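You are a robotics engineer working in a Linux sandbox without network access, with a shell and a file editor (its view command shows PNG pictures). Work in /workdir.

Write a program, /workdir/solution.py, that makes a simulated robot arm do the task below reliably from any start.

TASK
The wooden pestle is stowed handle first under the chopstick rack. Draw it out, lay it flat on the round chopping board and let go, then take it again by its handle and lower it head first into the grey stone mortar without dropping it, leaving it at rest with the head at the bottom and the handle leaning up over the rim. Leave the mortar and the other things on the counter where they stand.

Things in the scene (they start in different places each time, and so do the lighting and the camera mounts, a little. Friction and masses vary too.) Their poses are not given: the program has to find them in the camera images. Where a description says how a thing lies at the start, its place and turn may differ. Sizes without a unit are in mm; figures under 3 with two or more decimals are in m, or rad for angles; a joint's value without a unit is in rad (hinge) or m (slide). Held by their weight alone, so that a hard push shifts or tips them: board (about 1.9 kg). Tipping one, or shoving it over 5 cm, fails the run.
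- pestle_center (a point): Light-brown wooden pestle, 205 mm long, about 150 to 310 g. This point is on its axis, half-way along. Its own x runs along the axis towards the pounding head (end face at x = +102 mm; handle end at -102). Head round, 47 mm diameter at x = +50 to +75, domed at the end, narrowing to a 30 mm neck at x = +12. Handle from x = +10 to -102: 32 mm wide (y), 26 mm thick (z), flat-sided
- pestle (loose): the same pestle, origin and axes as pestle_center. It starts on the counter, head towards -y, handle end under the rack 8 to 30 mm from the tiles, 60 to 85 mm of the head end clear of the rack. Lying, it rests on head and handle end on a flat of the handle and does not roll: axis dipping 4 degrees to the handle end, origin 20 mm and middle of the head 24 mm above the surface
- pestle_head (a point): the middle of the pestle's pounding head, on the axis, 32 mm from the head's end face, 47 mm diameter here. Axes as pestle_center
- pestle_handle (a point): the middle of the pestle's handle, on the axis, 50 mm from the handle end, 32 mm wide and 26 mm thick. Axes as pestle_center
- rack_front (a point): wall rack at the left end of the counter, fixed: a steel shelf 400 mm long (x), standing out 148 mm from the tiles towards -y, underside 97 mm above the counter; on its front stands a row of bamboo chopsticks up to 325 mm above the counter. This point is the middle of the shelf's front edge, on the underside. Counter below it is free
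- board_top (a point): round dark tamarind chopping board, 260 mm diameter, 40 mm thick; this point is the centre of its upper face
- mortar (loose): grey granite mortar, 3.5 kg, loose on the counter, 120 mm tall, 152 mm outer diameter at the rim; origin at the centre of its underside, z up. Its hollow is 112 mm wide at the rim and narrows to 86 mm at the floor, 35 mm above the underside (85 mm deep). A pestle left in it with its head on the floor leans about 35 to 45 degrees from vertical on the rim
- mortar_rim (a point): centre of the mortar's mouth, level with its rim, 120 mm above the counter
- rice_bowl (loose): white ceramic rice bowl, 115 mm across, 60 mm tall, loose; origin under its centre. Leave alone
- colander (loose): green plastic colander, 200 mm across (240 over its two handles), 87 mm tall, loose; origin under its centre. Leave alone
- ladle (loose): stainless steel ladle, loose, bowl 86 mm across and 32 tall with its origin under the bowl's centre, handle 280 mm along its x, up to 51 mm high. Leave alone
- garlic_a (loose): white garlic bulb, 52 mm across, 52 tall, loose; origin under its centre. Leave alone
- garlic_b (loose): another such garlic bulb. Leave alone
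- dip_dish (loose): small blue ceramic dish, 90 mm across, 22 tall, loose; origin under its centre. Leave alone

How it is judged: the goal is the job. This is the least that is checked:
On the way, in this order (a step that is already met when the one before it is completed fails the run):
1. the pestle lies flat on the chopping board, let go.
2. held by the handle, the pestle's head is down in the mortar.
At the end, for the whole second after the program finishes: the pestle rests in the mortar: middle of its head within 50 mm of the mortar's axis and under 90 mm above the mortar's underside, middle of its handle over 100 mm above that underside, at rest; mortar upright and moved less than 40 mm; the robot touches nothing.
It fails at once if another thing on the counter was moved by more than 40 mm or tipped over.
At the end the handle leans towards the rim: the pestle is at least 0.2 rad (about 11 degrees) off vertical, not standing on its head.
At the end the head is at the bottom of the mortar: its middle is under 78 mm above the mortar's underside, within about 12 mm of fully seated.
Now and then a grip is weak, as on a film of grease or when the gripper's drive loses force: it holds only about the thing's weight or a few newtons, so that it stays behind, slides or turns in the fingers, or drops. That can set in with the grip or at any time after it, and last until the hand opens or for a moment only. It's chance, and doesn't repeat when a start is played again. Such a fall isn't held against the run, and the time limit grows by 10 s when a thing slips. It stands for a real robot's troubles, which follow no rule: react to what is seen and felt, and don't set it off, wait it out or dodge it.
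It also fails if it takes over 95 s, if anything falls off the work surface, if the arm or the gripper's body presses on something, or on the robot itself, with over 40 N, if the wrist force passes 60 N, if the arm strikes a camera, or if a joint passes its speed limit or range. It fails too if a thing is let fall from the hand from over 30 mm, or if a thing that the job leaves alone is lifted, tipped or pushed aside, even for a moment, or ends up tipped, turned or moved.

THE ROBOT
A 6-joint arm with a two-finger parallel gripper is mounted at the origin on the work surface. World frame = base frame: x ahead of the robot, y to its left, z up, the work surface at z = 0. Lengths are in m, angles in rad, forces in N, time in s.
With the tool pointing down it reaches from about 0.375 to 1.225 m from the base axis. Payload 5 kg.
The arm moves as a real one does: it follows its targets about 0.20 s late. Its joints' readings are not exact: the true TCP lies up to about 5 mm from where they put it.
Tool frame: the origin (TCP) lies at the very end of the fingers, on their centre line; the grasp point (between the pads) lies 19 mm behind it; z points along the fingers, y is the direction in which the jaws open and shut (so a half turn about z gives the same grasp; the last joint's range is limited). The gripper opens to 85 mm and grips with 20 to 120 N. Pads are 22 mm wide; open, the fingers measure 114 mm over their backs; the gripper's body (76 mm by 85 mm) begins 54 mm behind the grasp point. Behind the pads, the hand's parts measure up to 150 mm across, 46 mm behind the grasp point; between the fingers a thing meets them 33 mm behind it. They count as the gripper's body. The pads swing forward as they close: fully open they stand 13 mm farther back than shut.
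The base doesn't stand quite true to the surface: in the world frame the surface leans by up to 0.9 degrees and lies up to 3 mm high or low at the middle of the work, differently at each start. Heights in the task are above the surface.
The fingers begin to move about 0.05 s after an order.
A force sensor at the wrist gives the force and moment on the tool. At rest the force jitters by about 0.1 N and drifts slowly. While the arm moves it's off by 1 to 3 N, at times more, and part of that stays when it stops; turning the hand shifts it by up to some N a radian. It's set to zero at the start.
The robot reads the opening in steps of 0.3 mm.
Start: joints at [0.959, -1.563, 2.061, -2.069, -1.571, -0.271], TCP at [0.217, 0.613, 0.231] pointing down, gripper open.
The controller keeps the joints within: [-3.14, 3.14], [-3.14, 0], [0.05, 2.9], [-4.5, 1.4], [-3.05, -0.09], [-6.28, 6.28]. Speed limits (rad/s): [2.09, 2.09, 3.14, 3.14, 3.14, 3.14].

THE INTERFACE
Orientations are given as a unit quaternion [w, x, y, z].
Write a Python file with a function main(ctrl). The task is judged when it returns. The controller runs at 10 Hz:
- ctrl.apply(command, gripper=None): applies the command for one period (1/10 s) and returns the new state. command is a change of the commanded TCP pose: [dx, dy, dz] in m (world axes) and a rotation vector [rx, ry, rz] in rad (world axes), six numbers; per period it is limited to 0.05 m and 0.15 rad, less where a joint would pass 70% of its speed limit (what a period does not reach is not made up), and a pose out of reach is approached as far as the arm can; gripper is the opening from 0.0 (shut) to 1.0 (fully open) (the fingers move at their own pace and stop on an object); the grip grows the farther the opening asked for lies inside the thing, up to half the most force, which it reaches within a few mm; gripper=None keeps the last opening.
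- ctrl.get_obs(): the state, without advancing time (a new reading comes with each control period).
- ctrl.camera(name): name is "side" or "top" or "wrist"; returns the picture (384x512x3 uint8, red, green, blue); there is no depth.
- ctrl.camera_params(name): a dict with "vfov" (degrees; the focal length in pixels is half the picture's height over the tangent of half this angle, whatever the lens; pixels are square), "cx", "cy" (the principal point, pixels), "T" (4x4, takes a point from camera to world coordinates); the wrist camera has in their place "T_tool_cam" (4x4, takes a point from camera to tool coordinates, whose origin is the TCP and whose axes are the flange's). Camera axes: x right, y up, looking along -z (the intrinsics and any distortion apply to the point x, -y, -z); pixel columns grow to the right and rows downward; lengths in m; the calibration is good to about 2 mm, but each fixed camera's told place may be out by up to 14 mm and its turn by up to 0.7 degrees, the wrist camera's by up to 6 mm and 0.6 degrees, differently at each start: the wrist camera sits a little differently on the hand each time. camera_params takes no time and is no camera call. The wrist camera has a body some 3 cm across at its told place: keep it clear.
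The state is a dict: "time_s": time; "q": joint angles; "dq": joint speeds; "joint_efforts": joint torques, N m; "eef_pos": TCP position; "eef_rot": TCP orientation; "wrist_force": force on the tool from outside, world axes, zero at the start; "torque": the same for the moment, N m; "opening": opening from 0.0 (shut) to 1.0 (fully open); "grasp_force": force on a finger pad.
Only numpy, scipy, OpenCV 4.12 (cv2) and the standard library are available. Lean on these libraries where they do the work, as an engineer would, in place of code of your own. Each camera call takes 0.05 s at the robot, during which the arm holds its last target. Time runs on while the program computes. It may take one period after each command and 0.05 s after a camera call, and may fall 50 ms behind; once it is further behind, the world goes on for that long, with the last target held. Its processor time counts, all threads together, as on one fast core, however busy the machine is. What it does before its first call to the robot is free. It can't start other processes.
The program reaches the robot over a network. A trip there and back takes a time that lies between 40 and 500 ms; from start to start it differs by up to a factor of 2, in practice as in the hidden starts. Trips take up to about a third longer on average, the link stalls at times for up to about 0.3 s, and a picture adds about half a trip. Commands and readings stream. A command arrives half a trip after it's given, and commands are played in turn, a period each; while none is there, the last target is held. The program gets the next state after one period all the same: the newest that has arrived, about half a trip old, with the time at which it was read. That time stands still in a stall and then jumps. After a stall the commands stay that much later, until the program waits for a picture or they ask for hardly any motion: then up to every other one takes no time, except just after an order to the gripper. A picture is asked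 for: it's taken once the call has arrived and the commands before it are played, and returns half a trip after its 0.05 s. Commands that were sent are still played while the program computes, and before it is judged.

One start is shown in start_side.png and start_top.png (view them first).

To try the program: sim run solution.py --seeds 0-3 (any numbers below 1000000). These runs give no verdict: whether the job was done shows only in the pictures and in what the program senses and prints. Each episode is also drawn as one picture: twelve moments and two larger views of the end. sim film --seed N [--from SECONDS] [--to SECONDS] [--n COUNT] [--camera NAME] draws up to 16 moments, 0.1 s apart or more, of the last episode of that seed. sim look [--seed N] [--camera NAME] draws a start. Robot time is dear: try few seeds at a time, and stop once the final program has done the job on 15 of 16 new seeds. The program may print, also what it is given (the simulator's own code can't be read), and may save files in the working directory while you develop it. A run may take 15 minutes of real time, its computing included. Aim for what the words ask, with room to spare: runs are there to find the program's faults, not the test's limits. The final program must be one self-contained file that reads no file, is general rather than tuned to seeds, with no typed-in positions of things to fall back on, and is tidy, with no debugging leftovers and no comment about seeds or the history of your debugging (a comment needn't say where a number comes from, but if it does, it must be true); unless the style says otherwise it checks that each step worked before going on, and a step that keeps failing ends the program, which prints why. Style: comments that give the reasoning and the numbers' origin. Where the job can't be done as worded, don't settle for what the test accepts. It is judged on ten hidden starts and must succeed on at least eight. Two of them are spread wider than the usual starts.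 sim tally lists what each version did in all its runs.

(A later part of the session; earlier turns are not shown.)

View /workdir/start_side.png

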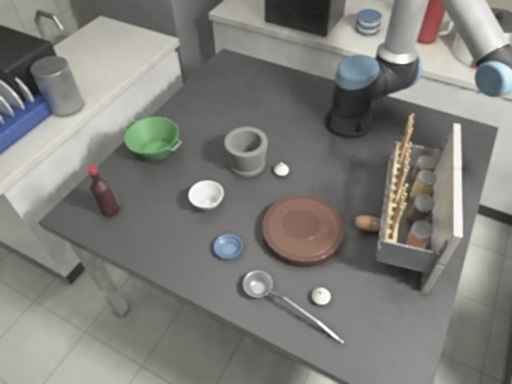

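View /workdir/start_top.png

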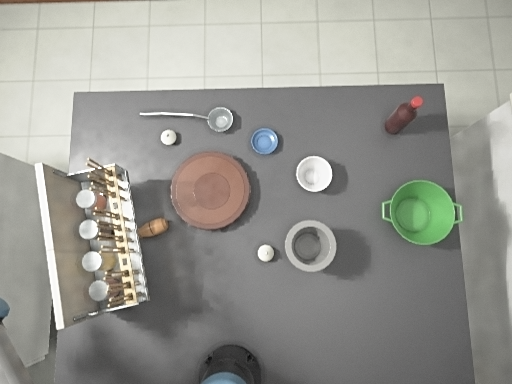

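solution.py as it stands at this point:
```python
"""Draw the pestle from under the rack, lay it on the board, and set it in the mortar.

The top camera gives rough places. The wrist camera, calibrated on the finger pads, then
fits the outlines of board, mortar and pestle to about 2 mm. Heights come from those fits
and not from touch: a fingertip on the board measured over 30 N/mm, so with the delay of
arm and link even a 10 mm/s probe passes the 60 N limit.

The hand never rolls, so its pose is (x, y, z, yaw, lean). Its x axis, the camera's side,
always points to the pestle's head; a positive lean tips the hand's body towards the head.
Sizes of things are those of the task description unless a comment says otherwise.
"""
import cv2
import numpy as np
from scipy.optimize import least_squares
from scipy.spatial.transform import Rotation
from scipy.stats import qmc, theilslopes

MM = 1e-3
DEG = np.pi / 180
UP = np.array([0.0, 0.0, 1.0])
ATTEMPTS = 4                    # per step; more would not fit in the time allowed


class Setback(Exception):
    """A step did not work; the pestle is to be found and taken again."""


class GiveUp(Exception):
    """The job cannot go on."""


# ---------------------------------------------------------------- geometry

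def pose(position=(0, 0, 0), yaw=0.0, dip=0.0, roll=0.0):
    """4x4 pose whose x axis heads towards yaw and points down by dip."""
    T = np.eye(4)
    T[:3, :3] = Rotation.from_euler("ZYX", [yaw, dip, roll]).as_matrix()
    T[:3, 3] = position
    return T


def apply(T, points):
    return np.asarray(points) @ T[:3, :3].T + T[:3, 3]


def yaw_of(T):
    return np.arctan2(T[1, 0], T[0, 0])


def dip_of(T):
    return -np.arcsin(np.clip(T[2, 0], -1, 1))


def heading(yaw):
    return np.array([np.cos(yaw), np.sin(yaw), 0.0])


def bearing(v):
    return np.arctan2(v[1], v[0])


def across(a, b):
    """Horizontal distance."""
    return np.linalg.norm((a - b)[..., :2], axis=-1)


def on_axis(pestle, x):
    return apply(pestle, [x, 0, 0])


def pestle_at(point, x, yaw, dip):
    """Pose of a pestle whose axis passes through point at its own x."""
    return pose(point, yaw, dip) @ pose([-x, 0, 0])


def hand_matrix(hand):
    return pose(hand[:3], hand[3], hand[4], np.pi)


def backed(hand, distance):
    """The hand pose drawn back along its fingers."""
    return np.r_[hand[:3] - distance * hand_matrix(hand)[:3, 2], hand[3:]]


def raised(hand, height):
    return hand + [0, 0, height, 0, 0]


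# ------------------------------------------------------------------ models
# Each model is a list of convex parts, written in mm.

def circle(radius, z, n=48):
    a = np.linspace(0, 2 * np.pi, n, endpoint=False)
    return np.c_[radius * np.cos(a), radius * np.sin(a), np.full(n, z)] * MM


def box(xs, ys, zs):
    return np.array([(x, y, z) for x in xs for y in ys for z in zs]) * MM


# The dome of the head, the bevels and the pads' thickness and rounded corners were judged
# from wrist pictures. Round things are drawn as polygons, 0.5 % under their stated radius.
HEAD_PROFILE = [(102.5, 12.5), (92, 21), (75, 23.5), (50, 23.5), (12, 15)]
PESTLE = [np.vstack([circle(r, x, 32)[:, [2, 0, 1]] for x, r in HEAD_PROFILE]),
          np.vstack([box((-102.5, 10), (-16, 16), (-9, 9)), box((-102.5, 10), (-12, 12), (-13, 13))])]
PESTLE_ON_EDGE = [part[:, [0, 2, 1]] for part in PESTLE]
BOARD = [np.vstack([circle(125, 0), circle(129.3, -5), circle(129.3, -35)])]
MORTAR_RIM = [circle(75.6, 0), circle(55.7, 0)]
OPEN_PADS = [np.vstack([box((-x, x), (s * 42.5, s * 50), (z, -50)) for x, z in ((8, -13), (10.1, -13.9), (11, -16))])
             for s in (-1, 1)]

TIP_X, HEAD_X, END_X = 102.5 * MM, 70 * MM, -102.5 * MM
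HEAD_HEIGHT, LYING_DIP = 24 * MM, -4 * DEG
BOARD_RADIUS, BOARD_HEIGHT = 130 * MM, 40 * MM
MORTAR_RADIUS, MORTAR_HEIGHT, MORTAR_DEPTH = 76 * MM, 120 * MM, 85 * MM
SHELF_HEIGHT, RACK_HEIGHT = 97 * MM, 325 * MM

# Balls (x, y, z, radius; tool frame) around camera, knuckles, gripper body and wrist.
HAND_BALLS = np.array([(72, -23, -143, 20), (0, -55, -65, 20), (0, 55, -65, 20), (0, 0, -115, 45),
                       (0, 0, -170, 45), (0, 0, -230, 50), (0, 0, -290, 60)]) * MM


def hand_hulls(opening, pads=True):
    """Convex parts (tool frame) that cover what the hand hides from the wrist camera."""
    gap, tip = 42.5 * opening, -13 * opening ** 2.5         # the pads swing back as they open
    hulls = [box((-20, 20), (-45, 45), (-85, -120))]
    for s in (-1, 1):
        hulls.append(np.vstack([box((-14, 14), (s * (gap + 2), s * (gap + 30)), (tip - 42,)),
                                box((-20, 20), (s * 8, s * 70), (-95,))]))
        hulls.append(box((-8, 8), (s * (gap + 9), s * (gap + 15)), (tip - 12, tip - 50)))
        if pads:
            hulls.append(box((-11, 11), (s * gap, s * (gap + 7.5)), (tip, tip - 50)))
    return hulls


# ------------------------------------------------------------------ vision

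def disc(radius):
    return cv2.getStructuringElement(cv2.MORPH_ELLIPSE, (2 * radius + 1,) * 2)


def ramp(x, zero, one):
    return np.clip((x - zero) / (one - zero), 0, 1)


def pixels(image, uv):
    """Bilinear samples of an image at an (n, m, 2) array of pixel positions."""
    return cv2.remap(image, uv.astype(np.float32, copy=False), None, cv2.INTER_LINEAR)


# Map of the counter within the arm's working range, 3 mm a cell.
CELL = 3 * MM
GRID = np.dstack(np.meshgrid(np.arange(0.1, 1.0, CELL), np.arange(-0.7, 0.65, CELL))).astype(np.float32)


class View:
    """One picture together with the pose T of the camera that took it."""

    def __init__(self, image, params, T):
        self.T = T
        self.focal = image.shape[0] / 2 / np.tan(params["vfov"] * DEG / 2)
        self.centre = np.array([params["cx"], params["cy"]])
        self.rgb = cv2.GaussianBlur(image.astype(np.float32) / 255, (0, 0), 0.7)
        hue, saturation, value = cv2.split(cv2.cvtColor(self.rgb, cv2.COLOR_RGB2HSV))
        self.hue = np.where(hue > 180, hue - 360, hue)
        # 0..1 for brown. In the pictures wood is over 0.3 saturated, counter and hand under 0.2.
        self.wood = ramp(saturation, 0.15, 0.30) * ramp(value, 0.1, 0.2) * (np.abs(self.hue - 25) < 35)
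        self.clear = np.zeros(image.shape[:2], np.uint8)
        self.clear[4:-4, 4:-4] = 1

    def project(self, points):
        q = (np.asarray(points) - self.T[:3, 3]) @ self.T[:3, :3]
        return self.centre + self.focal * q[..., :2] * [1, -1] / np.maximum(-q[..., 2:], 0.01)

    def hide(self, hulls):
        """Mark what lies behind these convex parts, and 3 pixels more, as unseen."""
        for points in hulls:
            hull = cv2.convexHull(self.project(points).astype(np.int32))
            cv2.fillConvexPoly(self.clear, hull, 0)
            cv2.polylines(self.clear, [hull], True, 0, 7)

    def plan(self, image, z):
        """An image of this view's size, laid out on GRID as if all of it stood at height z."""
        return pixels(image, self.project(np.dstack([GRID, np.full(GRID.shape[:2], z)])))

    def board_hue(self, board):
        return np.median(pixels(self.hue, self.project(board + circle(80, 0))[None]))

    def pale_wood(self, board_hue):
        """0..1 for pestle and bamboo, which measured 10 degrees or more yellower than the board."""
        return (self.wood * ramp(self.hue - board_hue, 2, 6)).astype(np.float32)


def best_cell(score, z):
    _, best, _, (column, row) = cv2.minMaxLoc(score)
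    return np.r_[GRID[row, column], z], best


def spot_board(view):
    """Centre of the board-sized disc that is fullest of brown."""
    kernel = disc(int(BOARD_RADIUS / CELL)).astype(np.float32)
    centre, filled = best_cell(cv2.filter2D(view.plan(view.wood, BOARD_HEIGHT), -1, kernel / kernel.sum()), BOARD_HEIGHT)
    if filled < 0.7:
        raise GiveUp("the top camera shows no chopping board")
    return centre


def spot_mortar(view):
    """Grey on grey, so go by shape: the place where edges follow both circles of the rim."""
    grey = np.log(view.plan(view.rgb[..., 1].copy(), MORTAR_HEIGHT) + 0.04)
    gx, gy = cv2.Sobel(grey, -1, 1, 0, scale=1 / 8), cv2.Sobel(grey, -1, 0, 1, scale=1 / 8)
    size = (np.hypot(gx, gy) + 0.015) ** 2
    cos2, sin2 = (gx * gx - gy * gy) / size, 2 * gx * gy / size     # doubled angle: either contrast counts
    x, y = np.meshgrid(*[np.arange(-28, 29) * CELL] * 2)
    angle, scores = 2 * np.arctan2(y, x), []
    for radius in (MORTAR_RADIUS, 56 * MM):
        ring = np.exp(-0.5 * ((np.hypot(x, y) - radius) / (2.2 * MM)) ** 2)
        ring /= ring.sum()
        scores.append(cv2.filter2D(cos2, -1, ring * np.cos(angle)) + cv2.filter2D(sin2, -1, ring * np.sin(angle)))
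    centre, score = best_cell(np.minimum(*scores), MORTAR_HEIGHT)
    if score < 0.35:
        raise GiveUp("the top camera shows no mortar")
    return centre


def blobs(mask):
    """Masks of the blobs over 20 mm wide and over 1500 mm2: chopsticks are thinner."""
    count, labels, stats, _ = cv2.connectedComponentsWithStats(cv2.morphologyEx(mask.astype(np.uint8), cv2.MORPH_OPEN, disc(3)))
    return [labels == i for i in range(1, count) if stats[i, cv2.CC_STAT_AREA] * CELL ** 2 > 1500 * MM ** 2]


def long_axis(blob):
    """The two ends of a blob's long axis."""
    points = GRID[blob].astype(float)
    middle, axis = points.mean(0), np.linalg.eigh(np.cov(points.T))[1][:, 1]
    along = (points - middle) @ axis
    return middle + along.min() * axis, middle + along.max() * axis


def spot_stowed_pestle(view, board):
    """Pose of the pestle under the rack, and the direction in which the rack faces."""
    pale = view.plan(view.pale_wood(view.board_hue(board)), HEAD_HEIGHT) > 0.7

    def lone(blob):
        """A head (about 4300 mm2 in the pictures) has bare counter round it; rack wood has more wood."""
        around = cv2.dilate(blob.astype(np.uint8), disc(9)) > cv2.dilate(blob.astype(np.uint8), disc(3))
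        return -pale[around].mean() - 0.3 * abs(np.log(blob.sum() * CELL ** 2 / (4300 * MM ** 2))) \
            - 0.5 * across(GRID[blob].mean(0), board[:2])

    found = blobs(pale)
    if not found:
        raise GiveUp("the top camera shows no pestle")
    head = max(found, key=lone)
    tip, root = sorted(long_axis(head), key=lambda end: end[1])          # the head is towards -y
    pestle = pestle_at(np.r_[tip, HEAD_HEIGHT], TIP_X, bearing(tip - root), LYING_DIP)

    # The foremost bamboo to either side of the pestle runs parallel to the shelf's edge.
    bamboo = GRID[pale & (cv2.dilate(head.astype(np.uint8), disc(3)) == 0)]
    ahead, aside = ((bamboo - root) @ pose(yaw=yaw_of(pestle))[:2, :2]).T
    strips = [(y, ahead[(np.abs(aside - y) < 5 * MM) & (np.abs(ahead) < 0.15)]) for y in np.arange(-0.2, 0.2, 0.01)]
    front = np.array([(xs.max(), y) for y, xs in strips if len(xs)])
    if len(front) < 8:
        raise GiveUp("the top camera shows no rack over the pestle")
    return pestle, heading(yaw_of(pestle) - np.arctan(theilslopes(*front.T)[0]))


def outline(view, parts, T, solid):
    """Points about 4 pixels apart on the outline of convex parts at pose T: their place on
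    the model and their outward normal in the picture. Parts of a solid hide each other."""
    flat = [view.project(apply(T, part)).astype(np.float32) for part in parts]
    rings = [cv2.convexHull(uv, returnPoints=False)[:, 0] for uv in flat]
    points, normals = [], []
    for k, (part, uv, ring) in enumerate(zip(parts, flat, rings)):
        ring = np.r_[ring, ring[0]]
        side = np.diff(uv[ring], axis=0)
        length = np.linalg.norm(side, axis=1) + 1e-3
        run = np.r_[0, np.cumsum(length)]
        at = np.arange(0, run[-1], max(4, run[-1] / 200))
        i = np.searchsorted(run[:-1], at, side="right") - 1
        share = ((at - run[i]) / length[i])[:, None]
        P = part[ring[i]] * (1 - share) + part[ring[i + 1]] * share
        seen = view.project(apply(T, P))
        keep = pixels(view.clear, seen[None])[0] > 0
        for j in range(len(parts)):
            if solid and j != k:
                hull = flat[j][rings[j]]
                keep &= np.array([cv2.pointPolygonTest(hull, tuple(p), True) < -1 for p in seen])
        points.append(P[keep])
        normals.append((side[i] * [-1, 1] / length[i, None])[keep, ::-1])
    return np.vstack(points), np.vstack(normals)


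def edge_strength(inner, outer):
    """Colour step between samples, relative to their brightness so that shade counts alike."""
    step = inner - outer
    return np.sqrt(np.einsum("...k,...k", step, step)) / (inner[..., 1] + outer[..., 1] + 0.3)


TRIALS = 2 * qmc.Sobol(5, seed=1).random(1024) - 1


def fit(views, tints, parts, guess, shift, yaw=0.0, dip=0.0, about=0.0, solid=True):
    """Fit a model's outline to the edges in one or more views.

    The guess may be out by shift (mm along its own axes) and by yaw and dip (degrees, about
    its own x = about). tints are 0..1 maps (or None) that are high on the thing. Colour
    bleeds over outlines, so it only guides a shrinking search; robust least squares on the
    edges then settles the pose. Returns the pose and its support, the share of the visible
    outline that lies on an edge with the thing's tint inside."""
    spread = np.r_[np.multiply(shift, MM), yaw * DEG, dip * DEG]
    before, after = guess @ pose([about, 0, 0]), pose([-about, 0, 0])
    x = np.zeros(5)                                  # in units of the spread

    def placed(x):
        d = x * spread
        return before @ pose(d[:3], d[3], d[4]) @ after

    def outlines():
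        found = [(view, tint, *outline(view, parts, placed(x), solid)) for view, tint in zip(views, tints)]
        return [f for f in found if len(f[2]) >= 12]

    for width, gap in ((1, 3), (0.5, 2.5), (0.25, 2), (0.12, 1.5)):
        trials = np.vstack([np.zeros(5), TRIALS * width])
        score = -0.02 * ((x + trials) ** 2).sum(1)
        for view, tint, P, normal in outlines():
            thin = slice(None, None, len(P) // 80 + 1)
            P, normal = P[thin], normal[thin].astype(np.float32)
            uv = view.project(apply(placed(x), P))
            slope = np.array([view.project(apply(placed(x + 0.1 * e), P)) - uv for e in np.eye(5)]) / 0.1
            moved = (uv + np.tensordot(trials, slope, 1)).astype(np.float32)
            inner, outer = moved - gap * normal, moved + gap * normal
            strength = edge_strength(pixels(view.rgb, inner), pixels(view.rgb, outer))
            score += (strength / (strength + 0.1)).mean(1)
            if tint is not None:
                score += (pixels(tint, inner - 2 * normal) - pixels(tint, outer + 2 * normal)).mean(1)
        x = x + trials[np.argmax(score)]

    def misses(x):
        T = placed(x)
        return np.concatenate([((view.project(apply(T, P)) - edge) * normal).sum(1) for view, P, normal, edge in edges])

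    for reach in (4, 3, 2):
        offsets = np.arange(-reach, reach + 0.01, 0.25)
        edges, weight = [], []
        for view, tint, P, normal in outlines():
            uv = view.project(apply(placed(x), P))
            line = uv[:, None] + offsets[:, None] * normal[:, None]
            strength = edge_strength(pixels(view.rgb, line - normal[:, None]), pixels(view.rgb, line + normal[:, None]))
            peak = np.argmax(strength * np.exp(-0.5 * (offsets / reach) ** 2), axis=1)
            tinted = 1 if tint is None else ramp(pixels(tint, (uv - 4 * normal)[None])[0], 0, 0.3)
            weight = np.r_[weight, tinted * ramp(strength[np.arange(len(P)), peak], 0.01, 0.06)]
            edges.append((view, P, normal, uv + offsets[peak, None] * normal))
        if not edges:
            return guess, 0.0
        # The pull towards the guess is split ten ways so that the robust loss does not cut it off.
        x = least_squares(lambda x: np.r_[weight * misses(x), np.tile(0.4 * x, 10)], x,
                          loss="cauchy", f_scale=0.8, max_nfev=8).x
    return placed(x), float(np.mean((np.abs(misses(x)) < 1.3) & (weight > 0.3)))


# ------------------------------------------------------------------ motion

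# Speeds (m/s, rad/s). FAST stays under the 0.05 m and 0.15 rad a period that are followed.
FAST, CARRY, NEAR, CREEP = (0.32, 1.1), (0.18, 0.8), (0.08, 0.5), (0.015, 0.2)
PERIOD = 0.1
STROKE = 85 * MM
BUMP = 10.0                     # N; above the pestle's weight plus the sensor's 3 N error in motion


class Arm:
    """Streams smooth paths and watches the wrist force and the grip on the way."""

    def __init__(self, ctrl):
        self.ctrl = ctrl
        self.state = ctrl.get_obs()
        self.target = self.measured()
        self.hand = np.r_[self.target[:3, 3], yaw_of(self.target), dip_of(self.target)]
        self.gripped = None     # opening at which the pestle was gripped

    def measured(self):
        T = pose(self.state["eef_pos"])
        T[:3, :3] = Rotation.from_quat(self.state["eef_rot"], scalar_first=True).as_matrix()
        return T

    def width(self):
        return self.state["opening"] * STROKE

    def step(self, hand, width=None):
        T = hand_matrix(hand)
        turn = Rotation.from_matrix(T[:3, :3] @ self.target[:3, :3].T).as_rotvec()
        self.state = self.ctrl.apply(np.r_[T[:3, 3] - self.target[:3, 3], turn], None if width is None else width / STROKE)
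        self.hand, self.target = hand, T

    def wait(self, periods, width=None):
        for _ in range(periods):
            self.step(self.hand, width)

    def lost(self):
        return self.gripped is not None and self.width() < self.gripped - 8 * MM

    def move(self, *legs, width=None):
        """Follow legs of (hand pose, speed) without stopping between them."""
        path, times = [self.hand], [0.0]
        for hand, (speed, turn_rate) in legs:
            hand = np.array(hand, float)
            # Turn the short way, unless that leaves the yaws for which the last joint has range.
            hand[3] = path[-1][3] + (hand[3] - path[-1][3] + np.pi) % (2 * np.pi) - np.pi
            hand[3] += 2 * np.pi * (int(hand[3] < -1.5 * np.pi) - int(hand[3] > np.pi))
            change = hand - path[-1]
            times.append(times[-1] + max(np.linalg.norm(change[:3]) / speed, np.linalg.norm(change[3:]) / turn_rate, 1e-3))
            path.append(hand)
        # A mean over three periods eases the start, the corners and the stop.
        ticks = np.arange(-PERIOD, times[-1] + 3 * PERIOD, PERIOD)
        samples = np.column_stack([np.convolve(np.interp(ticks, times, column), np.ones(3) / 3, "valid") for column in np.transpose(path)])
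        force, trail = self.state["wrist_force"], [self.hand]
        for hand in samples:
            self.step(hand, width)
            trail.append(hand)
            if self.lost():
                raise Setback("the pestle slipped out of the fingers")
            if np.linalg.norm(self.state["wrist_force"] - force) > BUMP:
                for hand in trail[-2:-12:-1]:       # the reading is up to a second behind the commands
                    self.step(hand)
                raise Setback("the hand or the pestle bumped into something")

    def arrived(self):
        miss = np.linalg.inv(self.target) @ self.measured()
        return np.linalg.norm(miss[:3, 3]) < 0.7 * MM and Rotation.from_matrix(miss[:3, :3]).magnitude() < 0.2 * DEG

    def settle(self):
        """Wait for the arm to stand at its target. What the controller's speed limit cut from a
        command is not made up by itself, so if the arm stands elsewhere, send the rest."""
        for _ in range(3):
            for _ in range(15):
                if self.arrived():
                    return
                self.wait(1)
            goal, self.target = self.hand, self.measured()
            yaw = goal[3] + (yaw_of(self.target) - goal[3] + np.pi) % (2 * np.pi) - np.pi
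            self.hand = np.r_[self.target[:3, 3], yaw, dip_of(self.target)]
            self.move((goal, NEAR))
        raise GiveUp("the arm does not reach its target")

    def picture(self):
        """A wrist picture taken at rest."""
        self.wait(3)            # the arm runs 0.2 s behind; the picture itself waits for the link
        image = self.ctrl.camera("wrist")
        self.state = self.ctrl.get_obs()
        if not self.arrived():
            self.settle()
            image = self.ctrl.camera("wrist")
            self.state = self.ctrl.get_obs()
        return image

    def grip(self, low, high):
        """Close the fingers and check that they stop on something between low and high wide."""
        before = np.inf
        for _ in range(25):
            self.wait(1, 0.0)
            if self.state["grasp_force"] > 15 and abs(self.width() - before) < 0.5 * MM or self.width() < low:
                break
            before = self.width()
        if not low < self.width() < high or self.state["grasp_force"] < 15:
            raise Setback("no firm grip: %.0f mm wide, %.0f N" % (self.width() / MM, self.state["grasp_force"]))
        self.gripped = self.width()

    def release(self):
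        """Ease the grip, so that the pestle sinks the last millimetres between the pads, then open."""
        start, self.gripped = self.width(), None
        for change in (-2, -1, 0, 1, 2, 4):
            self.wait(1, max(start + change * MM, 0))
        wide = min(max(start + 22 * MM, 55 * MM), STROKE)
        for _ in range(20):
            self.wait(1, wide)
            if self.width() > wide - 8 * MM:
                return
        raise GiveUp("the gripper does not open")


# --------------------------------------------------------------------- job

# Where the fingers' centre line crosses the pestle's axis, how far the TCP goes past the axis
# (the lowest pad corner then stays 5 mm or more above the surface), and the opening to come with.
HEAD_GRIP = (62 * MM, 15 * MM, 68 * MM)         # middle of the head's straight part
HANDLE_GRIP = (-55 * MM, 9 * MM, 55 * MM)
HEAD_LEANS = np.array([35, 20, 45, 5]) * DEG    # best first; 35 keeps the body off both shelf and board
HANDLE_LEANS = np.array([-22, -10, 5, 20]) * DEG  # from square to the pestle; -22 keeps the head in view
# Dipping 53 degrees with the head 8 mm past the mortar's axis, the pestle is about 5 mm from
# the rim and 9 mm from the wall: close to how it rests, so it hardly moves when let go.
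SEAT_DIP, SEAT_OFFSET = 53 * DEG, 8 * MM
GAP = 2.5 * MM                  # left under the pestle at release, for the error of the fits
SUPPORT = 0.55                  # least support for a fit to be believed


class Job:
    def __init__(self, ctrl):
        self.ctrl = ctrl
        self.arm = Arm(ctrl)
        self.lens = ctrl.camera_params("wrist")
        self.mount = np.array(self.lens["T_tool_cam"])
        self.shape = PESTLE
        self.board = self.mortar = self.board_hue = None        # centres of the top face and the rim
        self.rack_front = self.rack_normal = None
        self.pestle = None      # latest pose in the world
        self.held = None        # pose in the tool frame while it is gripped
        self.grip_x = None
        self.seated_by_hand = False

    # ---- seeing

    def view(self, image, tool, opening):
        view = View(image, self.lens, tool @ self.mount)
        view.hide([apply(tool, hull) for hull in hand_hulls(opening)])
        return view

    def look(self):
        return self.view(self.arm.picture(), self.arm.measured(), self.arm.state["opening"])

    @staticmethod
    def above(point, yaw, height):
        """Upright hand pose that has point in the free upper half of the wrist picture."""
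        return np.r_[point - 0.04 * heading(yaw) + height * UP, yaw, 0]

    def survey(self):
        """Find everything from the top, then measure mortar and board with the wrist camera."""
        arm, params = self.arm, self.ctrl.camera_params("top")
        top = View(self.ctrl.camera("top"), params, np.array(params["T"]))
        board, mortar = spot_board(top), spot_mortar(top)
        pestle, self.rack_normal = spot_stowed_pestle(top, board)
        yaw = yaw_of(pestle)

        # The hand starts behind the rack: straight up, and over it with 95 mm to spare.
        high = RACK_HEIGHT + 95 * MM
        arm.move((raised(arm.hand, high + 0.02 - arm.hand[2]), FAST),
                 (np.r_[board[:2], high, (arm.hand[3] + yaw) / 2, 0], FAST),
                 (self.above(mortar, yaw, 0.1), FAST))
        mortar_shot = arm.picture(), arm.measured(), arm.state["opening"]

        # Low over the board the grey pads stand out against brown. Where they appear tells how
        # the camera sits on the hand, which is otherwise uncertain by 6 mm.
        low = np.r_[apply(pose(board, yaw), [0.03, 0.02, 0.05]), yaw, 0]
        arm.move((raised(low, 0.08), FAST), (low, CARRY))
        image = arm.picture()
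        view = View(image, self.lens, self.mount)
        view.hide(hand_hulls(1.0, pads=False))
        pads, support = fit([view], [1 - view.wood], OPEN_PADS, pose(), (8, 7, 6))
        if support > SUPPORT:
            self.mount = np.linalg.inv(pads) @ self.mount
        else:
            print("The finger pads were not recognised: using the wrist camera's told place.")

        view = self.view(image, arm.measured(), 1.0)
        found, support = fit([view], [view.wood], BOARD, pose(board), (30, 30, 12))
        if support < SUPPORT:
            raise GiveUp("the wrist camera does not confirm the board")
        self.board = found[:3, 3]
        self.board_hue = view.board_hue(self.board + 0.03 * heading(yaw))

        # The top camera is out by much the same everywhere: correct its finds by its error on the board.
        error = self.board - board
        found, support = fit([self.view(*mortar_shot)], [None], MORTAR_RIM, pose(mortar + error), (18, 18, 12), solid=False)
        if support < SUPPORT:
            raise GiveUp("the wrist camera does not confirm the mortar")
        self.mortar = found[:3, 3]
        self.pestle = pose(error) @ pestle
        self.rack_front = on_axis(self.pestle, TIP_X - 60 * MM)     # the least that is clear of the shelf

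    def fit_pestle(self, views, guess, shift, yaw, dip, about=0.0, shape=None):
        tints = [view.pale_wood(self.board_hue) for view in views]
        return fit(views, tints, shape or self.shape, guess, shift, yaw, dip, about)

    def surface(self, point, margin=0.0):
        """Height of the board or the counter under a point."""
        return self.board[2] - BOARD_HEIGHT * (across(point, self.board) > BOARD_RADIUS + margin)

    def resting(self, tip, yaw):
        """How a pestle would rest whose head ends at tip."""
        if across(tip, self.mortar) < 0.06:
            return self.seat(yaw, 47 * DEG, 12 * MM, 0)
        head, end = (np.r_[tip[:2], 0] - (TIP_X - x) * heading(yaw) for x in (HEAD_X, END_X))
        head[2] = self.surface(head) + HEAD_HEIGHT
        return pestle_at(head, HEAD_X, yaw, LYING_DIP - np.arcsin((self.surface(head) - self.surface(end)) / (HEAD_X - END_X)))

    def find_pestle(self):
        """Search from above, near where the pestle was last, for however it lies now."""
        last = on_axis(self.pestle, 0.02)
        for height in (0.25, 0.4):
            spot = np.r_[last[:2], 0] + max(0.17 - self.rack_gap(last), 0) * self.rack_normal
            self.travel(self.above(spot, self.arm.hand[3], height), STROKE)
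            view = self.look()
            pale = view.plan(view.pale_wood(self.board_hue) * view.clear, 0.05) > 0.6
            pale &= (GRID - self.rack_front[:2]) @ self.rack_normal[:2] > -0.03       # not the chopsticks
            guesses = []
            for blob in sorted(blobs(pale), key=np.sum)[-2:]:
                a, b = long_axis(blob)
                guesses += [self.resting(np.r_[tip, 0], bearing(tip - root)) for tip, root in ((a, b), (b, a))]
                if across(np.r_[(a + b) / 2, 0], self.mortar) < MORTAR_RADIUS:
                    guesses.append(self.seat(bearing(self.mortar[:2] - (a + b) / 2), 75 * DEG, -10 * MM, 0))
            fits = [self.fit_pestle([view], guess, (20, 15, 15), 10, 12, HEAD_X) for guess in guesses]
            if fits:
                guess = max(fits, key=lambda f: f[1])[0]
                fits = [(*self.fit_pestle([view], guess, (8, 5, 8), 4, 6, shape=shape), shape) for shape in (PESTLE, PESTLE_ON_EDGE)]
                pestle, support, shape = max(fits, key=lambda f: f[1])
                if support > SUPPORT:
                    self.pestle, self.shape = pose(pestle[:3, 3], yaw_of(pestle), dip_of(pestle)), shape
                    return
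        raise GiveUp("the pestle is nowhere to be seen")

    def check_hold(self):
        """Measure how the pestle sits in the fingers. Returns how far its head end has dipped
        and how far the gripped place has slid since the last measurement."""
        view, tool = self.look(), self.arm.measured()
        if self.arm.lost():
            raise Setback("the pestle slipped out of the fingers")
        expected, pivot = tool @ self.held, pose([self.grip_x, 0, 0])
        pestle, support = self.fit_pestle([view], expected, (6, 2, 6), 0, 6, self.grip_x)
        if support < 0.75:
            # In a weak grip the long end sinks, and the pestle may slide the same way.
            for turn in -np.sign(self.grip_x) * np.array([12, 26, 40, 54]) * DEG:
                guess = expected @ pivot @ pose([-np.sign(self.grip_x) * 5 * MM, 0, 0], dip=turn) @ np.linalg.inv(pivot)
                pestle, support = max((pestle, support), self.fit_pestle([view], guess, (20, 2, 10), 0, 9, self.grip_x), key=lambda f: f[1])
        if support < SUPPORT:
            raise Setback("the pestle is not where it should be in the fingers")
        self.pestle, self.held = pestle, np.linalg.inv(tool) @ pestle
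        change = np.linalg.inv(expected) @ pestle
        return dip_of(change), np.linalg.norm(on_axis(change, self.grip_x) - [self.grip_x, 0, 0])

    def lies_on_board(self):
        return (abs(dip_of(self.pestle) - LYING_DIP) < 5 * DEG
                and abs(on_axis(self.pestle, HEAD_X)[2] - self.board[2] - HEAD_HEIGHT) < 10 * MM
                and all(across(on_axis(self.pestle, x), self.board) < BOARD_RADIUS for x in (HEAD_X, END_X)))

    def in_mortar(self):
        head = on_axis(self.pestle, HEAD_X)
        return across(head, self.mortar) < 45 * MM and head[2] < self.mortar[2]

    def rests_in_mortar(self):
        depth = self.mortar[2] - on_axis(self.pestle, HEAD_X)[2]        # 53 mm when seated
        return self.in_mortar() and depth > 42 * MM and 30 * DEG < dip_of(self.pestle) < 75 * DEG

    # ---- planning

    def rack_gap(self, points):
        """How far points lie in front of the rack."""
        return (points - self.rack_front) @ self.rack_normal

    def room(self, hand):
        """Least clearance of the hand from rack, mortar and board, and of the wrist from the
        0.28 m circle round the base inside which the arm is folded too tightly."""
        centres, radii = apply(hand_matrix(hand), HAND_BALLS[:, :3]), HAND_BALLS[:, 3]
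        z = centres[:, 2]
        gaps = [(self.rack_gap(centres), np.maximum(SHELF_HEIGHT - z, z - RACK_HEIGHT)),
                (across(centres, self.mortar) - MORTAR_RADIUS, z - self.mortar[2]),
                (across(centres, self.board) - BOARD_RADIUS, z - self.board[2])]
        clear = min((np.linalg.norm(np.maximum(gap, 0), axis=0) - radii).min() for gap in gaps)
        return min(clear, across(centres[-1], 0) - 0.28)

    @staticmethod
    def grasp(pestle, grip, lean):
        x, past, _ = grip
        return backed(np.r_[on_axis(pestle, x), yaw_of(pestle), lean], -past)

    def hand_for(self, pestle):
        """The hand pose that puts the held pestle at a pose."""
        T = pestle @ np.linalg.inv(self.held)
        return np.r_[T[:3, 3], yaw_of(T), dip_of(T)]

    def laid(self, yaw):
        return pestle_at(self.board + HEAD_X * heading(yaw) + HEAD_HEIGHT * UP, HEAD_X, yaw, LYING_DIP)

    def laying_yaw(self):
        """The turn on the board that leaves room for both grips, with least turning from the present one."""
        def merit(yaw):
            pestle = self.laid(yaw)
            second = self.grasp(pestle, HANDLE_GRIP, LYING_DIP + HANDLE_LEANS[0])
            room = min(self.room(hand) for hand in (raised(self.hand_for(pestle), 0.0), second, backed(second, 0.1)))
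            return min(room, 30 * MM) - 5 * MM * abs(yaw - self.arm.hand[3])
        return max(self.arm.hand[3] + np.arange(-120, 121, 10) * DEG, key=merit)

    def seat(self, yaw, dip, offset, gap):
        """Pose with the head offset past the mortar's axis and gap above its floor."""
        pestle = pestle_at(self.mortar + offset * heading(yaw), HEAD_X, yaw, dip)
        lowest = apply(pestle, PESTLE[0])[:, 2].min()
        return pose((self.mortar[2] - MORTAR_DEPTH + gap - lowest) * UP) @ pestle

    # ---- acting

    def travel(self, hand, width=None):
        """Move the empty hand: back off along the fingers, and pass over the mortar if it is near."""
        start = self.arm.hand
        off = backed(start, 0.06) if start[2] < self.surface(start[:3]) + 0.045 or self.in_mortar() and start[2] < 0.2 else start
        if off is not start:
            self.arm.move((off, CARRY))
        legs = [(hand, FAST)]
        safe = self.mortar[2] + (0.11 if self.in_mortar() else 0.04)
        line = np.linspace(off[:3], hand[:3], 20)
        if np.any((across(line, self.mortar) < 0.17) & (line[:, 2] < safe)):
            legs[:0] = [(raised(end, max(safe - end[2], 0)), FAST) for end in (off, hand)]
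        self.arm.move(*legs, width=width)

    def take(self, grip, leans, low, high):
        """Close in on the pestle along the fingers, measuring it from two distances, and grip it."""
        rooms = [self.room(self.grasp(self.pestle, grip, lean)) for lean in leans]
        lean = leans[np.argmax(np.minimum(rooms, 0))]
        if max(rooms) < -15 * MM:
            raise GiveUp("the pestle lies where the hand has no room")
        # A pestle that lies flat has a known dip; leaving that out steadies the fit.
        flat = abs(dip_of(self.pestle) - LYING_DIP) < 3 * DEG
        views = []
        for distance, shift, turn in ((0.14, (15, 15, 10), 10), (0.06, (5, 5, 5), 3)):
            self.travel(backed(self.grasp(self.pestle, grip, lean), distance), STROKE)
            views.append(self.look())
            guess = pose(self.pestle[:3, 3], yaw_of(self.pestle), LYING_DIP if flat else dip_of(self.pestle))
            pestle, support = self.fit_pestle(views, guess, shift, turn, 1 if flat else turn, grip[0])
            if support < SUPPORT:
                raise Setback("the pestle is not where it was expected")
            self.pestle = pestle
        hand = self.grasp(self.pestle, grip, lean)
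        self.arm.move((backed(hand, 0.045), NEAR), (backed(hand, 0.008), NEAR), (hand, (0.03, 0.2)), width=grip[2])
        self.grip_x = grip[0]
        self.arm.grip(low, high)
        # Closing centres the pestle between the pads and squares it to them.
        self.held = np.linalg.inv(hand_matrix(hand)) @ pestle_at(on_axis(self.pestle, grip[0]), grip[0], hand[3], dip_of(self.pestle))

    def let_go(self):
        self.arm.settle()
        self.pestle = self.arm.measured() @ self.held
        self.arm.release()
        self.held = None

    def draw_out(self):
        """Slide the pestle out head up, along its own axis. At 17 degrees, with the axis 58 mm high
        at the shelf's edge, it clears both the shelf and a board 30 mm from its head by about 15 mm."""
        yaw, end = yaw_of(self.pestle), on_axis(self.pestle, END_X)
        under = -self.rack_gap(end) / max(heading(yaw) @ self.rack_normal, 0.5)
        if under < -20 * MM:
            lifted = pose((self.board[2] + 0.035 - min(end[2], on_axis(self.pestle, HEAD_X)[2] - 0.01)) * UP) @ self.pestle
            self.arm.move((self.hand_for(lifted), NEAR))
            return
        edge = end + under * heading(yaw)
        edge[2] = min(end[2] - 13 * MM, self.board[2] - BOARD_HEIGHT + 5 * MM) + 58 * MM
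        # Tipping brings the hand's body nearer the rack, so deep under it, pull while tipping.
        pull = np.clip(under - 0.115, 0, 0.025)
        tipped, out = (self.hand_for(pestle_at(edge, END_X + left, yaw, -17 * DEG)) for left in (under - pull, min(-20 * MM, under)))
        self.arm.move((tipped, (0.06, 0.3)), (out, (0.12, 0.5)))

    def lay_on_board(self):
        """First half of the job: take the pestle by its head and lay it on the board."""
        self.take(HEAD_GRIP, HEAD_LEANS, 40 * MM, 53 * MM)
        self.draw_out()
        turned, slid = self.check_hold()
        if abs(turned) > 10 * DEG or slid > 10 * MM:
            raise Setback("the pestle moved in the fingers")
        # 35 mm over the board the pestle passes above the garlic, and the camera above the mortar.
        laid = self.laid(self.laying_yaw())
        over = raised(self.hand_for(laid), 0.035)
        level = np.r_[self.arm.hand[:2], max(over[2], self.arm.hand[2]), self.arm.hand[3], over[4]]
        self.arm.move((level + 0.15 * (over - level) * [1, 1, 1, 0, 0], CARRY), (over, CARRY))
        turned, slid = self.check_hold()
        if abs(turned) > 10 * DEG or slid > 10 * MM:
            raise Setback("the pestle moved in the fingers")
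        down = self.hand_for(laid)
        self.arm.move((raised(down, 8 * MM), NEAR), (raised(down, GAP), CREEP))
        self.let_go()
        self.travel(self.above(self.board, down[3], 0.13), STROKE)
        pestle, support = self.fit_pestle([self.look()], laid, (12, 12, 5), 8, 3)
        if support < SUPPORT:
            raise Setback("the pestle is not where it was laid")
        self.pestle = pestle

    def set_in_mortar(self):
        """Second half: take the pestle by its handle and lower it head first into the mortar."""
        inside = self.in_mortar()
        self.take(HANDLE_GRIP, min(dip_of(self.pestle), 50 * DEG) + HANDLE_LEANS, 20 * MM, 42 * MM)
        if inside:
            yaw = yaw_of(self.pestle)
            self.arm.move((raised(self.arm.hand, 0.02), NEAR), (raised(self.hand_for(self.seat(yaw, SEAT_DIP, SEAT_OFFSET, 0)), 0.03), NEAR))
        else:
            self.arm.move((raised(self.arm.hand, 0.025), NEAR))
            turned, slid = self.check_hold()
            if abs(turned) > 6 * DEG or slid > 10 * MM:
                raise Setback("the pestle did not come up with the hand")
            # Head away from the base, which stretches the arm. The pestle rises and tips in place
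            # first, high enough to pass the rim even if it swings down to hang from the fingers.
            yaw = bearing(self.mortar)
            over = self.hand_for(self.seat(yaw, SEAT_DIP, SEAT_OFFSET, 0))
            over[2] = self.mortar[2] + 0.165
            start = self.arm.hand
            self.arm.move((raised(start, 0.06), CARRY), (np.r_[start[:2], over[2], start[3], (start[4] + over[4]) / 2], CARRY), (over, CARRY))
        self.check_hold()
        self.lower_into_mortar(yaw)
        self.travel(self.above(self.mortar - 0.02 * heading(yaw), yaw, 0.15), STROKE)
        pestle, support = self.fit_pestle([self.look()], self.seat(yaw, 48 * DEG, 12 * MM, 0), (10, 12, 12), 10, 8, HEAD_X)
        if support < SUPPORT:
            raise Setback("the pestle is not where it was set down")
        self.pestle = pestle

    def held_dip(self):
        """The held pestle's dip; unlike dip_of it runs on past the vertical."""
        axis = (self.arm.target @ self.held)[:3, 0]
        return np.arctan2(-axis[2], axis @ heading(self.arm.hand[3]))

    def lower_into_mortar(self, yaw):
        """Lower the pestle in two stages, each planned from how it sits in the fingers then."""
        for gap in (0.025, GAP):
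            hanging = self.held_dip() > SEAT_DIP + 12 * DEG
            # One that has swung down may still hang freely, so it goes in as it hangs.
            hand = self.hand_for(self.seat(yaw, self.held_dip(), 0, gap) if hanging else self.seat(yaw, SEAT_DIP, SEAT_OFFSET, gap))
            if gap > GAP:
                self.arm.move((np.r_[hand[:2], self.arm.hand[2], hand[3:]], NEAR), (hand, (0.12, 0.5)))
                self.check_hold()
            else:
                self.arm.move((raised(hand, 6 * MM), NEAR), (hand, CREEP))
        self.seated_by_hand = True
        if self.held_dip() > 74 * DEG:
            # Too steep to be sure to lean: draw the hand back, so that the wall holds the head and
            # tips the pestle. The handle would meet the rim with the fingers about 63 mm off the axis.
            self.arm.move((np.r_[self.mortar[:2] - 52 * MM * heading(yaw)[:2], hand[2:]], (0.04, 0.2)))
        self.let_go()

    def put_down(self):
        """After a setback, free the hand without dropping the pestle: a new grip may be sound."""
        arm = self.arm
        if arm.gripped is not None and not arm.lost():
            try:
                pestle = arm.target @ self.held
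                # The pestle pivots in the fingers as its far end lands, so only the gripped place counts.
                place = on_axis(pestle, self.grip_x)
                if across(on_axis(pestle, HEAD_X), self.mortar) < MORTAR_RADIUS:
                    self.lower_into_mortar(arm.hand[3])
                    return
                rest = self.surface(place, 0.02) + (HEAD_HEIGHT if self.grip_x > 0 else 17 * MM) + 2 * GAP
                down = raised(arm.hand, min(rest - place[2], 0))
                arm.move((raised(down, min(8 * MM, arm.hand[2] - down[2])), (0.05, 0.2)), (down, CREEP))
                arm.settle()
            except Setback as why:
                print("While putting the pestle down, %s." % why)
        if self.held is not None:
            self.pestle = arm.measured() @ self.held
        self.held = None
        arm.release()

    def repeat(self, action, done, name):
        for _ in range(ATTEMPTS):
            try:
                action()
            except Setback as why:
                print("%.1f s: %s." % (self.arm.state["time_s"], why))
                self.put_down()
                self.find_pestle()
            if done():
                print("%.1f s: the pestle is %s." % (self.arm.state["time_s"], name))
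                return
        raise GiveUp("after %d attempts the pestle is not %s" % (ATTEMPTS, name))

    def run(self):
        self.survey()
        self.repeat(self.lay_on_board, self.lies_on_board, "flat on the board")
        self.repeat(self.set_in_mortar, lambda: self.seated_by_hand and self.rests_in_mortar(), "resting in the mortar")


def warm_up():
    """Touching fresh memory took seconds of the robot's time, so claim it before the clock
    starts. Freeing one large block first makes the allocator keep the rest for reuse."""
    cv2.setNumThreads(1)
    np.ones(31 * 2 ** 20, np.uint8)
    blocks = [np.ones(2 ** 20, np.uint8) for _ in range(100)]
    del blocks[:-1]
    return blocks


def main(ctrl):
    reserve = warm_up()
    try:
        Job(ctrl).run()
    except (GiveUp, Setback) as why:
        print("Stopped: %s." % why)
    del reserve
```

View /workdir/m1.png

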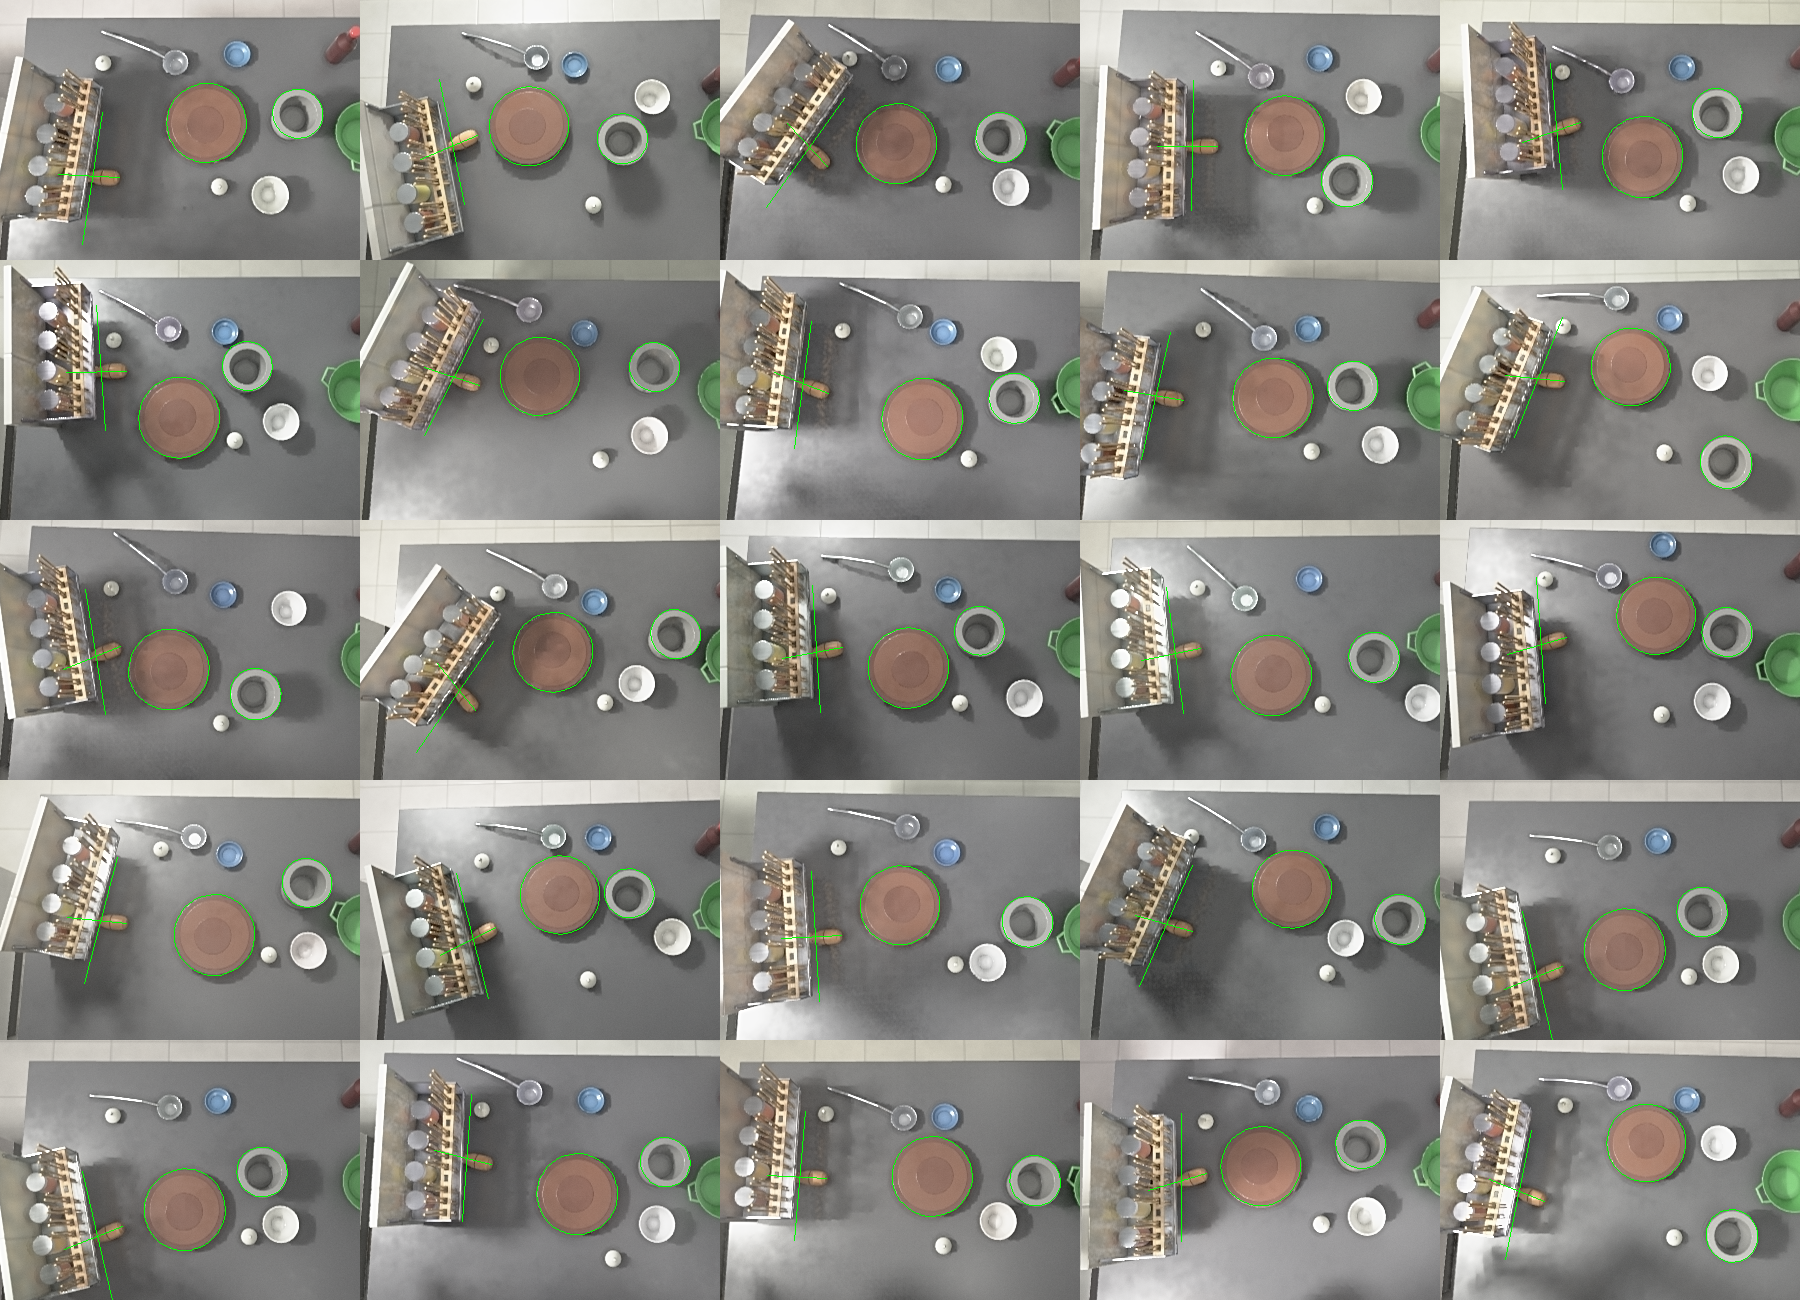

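```bash
cd /workdir; cat > tail.py <<'E'


# ======== development logging (not part of the solution)
import pickle, time as _t, os as _os
_LOG={'fits':[],'steps':[],'imgs':[]}
_fit,_main,_vinit,_step=fit,main,View.__init__,Arm.step
_now=[0]
def _vi(s,image,params,T):
    _vinit(s,image,params,T); s.k=len(_LOG['imgs']); _LOG['imgs'].append((image,params,T))
View.__init__=_vi
def fit(views,tints,parts,guess,shift,yaw=0.,dip=0.,about=0.,solid=True):
    import sys
    T,q=_fit(views,tints,parts,guess,shift,yaw,dip,about,solid)
    f=sys._getframe(1)
    while f.f_code.co_name in('fit_pestle','<listcomp>'):f=f.f_back
    d=np.linalg.inv(guess)@T
    print('  %.1f %s p=%s yaw %.1f dip %.1f q=%.2f d=%s ddip %.1f'%(_now[0],f.f_code.co_name,np.round(T[:3,3]*1e3,1),yaw_of(T)/DEG,dip_of(T)/DEG,q,np.round((on_axis(d,about)-[about,0,0])*1e3,1),dip_of(d)/DEG))
    _LOG['fits'].append((_now[0],f.f_code.co_name,[(v.k,np.packbits(v.clear)) for v in views],parts,guess,T,q,solid,(shift,yaw,dip,about)))
    return T,q
def _st(s,hand,width=None):
    width=_inject(s,width)
    _step(s,hand,width);_now[0]=s.state['time_s'];_LOG['steps'].append((s.state,hand,width))
Arm.step=_st
def _inject(arm,width): return width
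_sv=Job.survey
def _survey(s):
    _sv(s);_LOG['job']=dict(board=s.board,mortar=s.mortar,hue=s.board_hue,mount=s.mount,front=s.rack_front,normal=s.rack_normal)
    _LOG['name']='%d_%d'%(s.board[0]*1e3,s.mortar[0]*1e3);print('  log',_LOG['name'],'hue',s.board_hue)
Job.survey=_survey
def main(ctrl):
    try:_main(ctrl)
    finally:
        pickle.dump(_LOG,open('/workdir/log/r_%s.pk'%_LOG.get('name','x'),'wb'))
E
cat > ov.py <<'E'
from solution import *
import pickle,sys
L=pickle.load(open('log/r_%s.pk'%sys.argv[1],'rb'));ims=[]
F=L['fits']
if len(sys.argv)>2: F=F[int(sys.argv[2]):int(sys.argv[3])]
for t,name,vs,parts,guess,T,q,solid,_ in F:
    k,cl=vs[-1];im,p,C=L['imgs'][k];v=View(im,p,C);v.clear=np.unpackbits(cl).reshape(384,512)
    big=im[...,::-1].copy()
    P,n=outline(v,parts,T,solid)
    for u in v.project(apply(T,P)): cv2.circle(big,tuple(np.round(u*8).astype(int)),5,(0,255,0),-1,cv2.LINE_AA,3)
    cv2.putText(big,'%.1f %s %.2f'%(t,name,q),(5,18),0,.6,(255,0,0),2);ims.append(big)
while len(ims)%4:ims.append(ims[0]*0)
cv2.imwrite('m1.png',np.vstack([np.hstack(ims[i:i+4]) for i in range(0,len(ims),4)]))
E
cat > go.sh <<'E'
cat solution.py tail.py $2 > dev.py; sim run dev.py --seeds $1
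E
sh go.sh 1
```

```text
seed 1: ran (46.02 s, 0.95 s of it while the program computed)
  peaks (forces smoothed over 0.04 s; joint_speed as a share of its limit): {'wrist_N': 8.93, 'joint_speed': 0.31}
  printed:
      6.8 survey p=[-1.9 -3.7 -3.1] yaw 0.0 dip -0.0 q=0.56 d=[-1.9 -3.7 -3.1] ddip -0.0
      6.8 survey p=[576.2  53.3  41.8] yaw 0.0 dip -0.0 q=0.97 d=[ 17.2 -17.7   1.8] ddip -0.0
      6.8 survey p=[ 510.3 -245.5  120.7] yaw 0.0 dip -0.0 q=0.96 d=[-8.9 -4.8 -1.2] ddip -0.0
      log 576_510 hue 17.33611
      8.2 take p=[509.9 321.1  25.6] yaw -65.6 dip -3.9 q=0.97 d=[-0.2  0.9  6.8] ddip 0.1
      9.4 take p=[509.3 322.3  22.2] yaw -65.6 dip -3.8 q=0.95 d=[-1.6 -0.1 -3.4] ddip 0.2
    12.7 s: the hand or the pestle bumped into something.
      16.0 find_pestle p=[510.6 319.4  30. ] yaw -65.3 dip -4.3 q=0.77 d=[-10.8   0.5  10.1] ddip -0.3
      16.0 find_pestle p=[544.  255.5  47.1] yaw 113.6 dip 15.4 q=0.45 d=[37.4 -6.4  8.8] ddip 6.0
      16.0 find_pestle p=[510.7 319.2  30.7] yaw -65.3 dip -4.5 q=0.79 d=[ 0.3 -0.   0.7] ddip -0.3
      16.0 find_pestle p=[510.  319.2  32.9] yaw -64.7 dip -2.8 q=0.74 d=[ 0.2 -0.6  2.9] ddip 1.5
      17.6 take p=[511.1 320.5  23.8] yaw -65.4 dip -5.0 q=1.00 d=[-1.5  0.8 -5.7] ddip -1.0
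      18.7 take p=[509.8 322.6  20.9] yaw -65.4 dip -4.7 q=0.99 d=[-2.7 -0.3 -2. ] ddip -0.7
    22.3 s: the hand or the pestle bumped into something.
      25.6 find_pestle p=[510.8 320.5  30.5] yaw -65.1 dip -3.0 q=0.77 d=[-10.4   1.    9. ] ddip 1.0
      25.6 find_pestle p=[543.7 257.7  44. ] yaw 114.4 dip 15.2 q=0.47 d=[40.  -5.6  6.4] ddip 5.8
      25.6 find_pestle p=[510.9 320.6  31.3] yaw -65.1 dip -2.8 q=0.77 d=[-0.   0.1  0.8] ddip 0.2
      25.6 find_pestle p=[510.5 320.1  33.1] yaw -64.7 dip -1.9 q=0.72 d=[ 0.4 -0.4  2.6] ddip 1.0
      27.1 take p=[511.7 320.9  24.3] yaw -65.4 dip -4.9 q=0.98 d=[-0.4  0.6 -6. ] ddip -0.9
      28.2 take p=[510.4 323.   21.1] yaw -65.4 dip -4.8 q=0.98 d=[-2.7 -0.4 -2.2] ddip -0.8
    31.6 s: the hand or the pestle bumped into something.
      34.9 find_pestle p=[511.2 320.4  32. ] yaw -64.8 dip -3.2 q=0.75 d=[-9.9  0.9 10.8] ddip 0.8
      34.9 find_pestle p=[541.  263.2  44. ] yaw 117.8 dip 19.1 q=0.50 d=[45.4 -1.2  2.7] ddip 9.7
      34.9 find_pestle p=[511.3 320.2  31.7] yaw -64.9 dip -3.7 q=0.79 d=[ 0.2  0.  -0.3] ddip -0.4
      34.9 find_pestle p=[511.  319.8  34.1] yaw -64.5 dip -2.5 q=0.72 d=[ 0.5 -0.5  2.1] ddip 0.8
      36.5 take p=[512.3 321.5  24.3] yaw -65.4 dip -5.1 q=1.00 d=[-1.3  0.8 -6.2] ddip -1.1
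      37.6 take p=[510.8 323.7  20.8] yaw -65.4 dip -4.8 q=0.99 d=[-2.9 -0.4 -2.4] ddip -0.8
    40.8 s: the hand or the pestle bumped into something.
      44.1 find_pestle p=[512.  321.3  30.7] yaw -65.2 dip -3.8 q=0.76 d=[-9.1  0.8 10.2] ddip 0.2
      44.1 find_pestle p=[544.7 258.1  53.3] yaw 113.4 dip 20.4 q=0.47 d=[38.6 -7.1  9.5] ddip 11.0
      44.1 find_pestle p=[512.3 321.1  31.8] yaw -65.5 dip -3.9 q=0.75 d=[0.4 0.2 1. ] ddip -0.1
      44.1 find_pestle p=[511.2 320.8  32.7] yaw -64.5 dip -2.9 q=0.75 d=[ 0.3 -0.9  1.9] ddip 0.9
    Stopped: after 4 attempts the pestle is not flat on the board.
seed 1 drawn, picture: /workdir/pics/film_7_1.png
1 run
```

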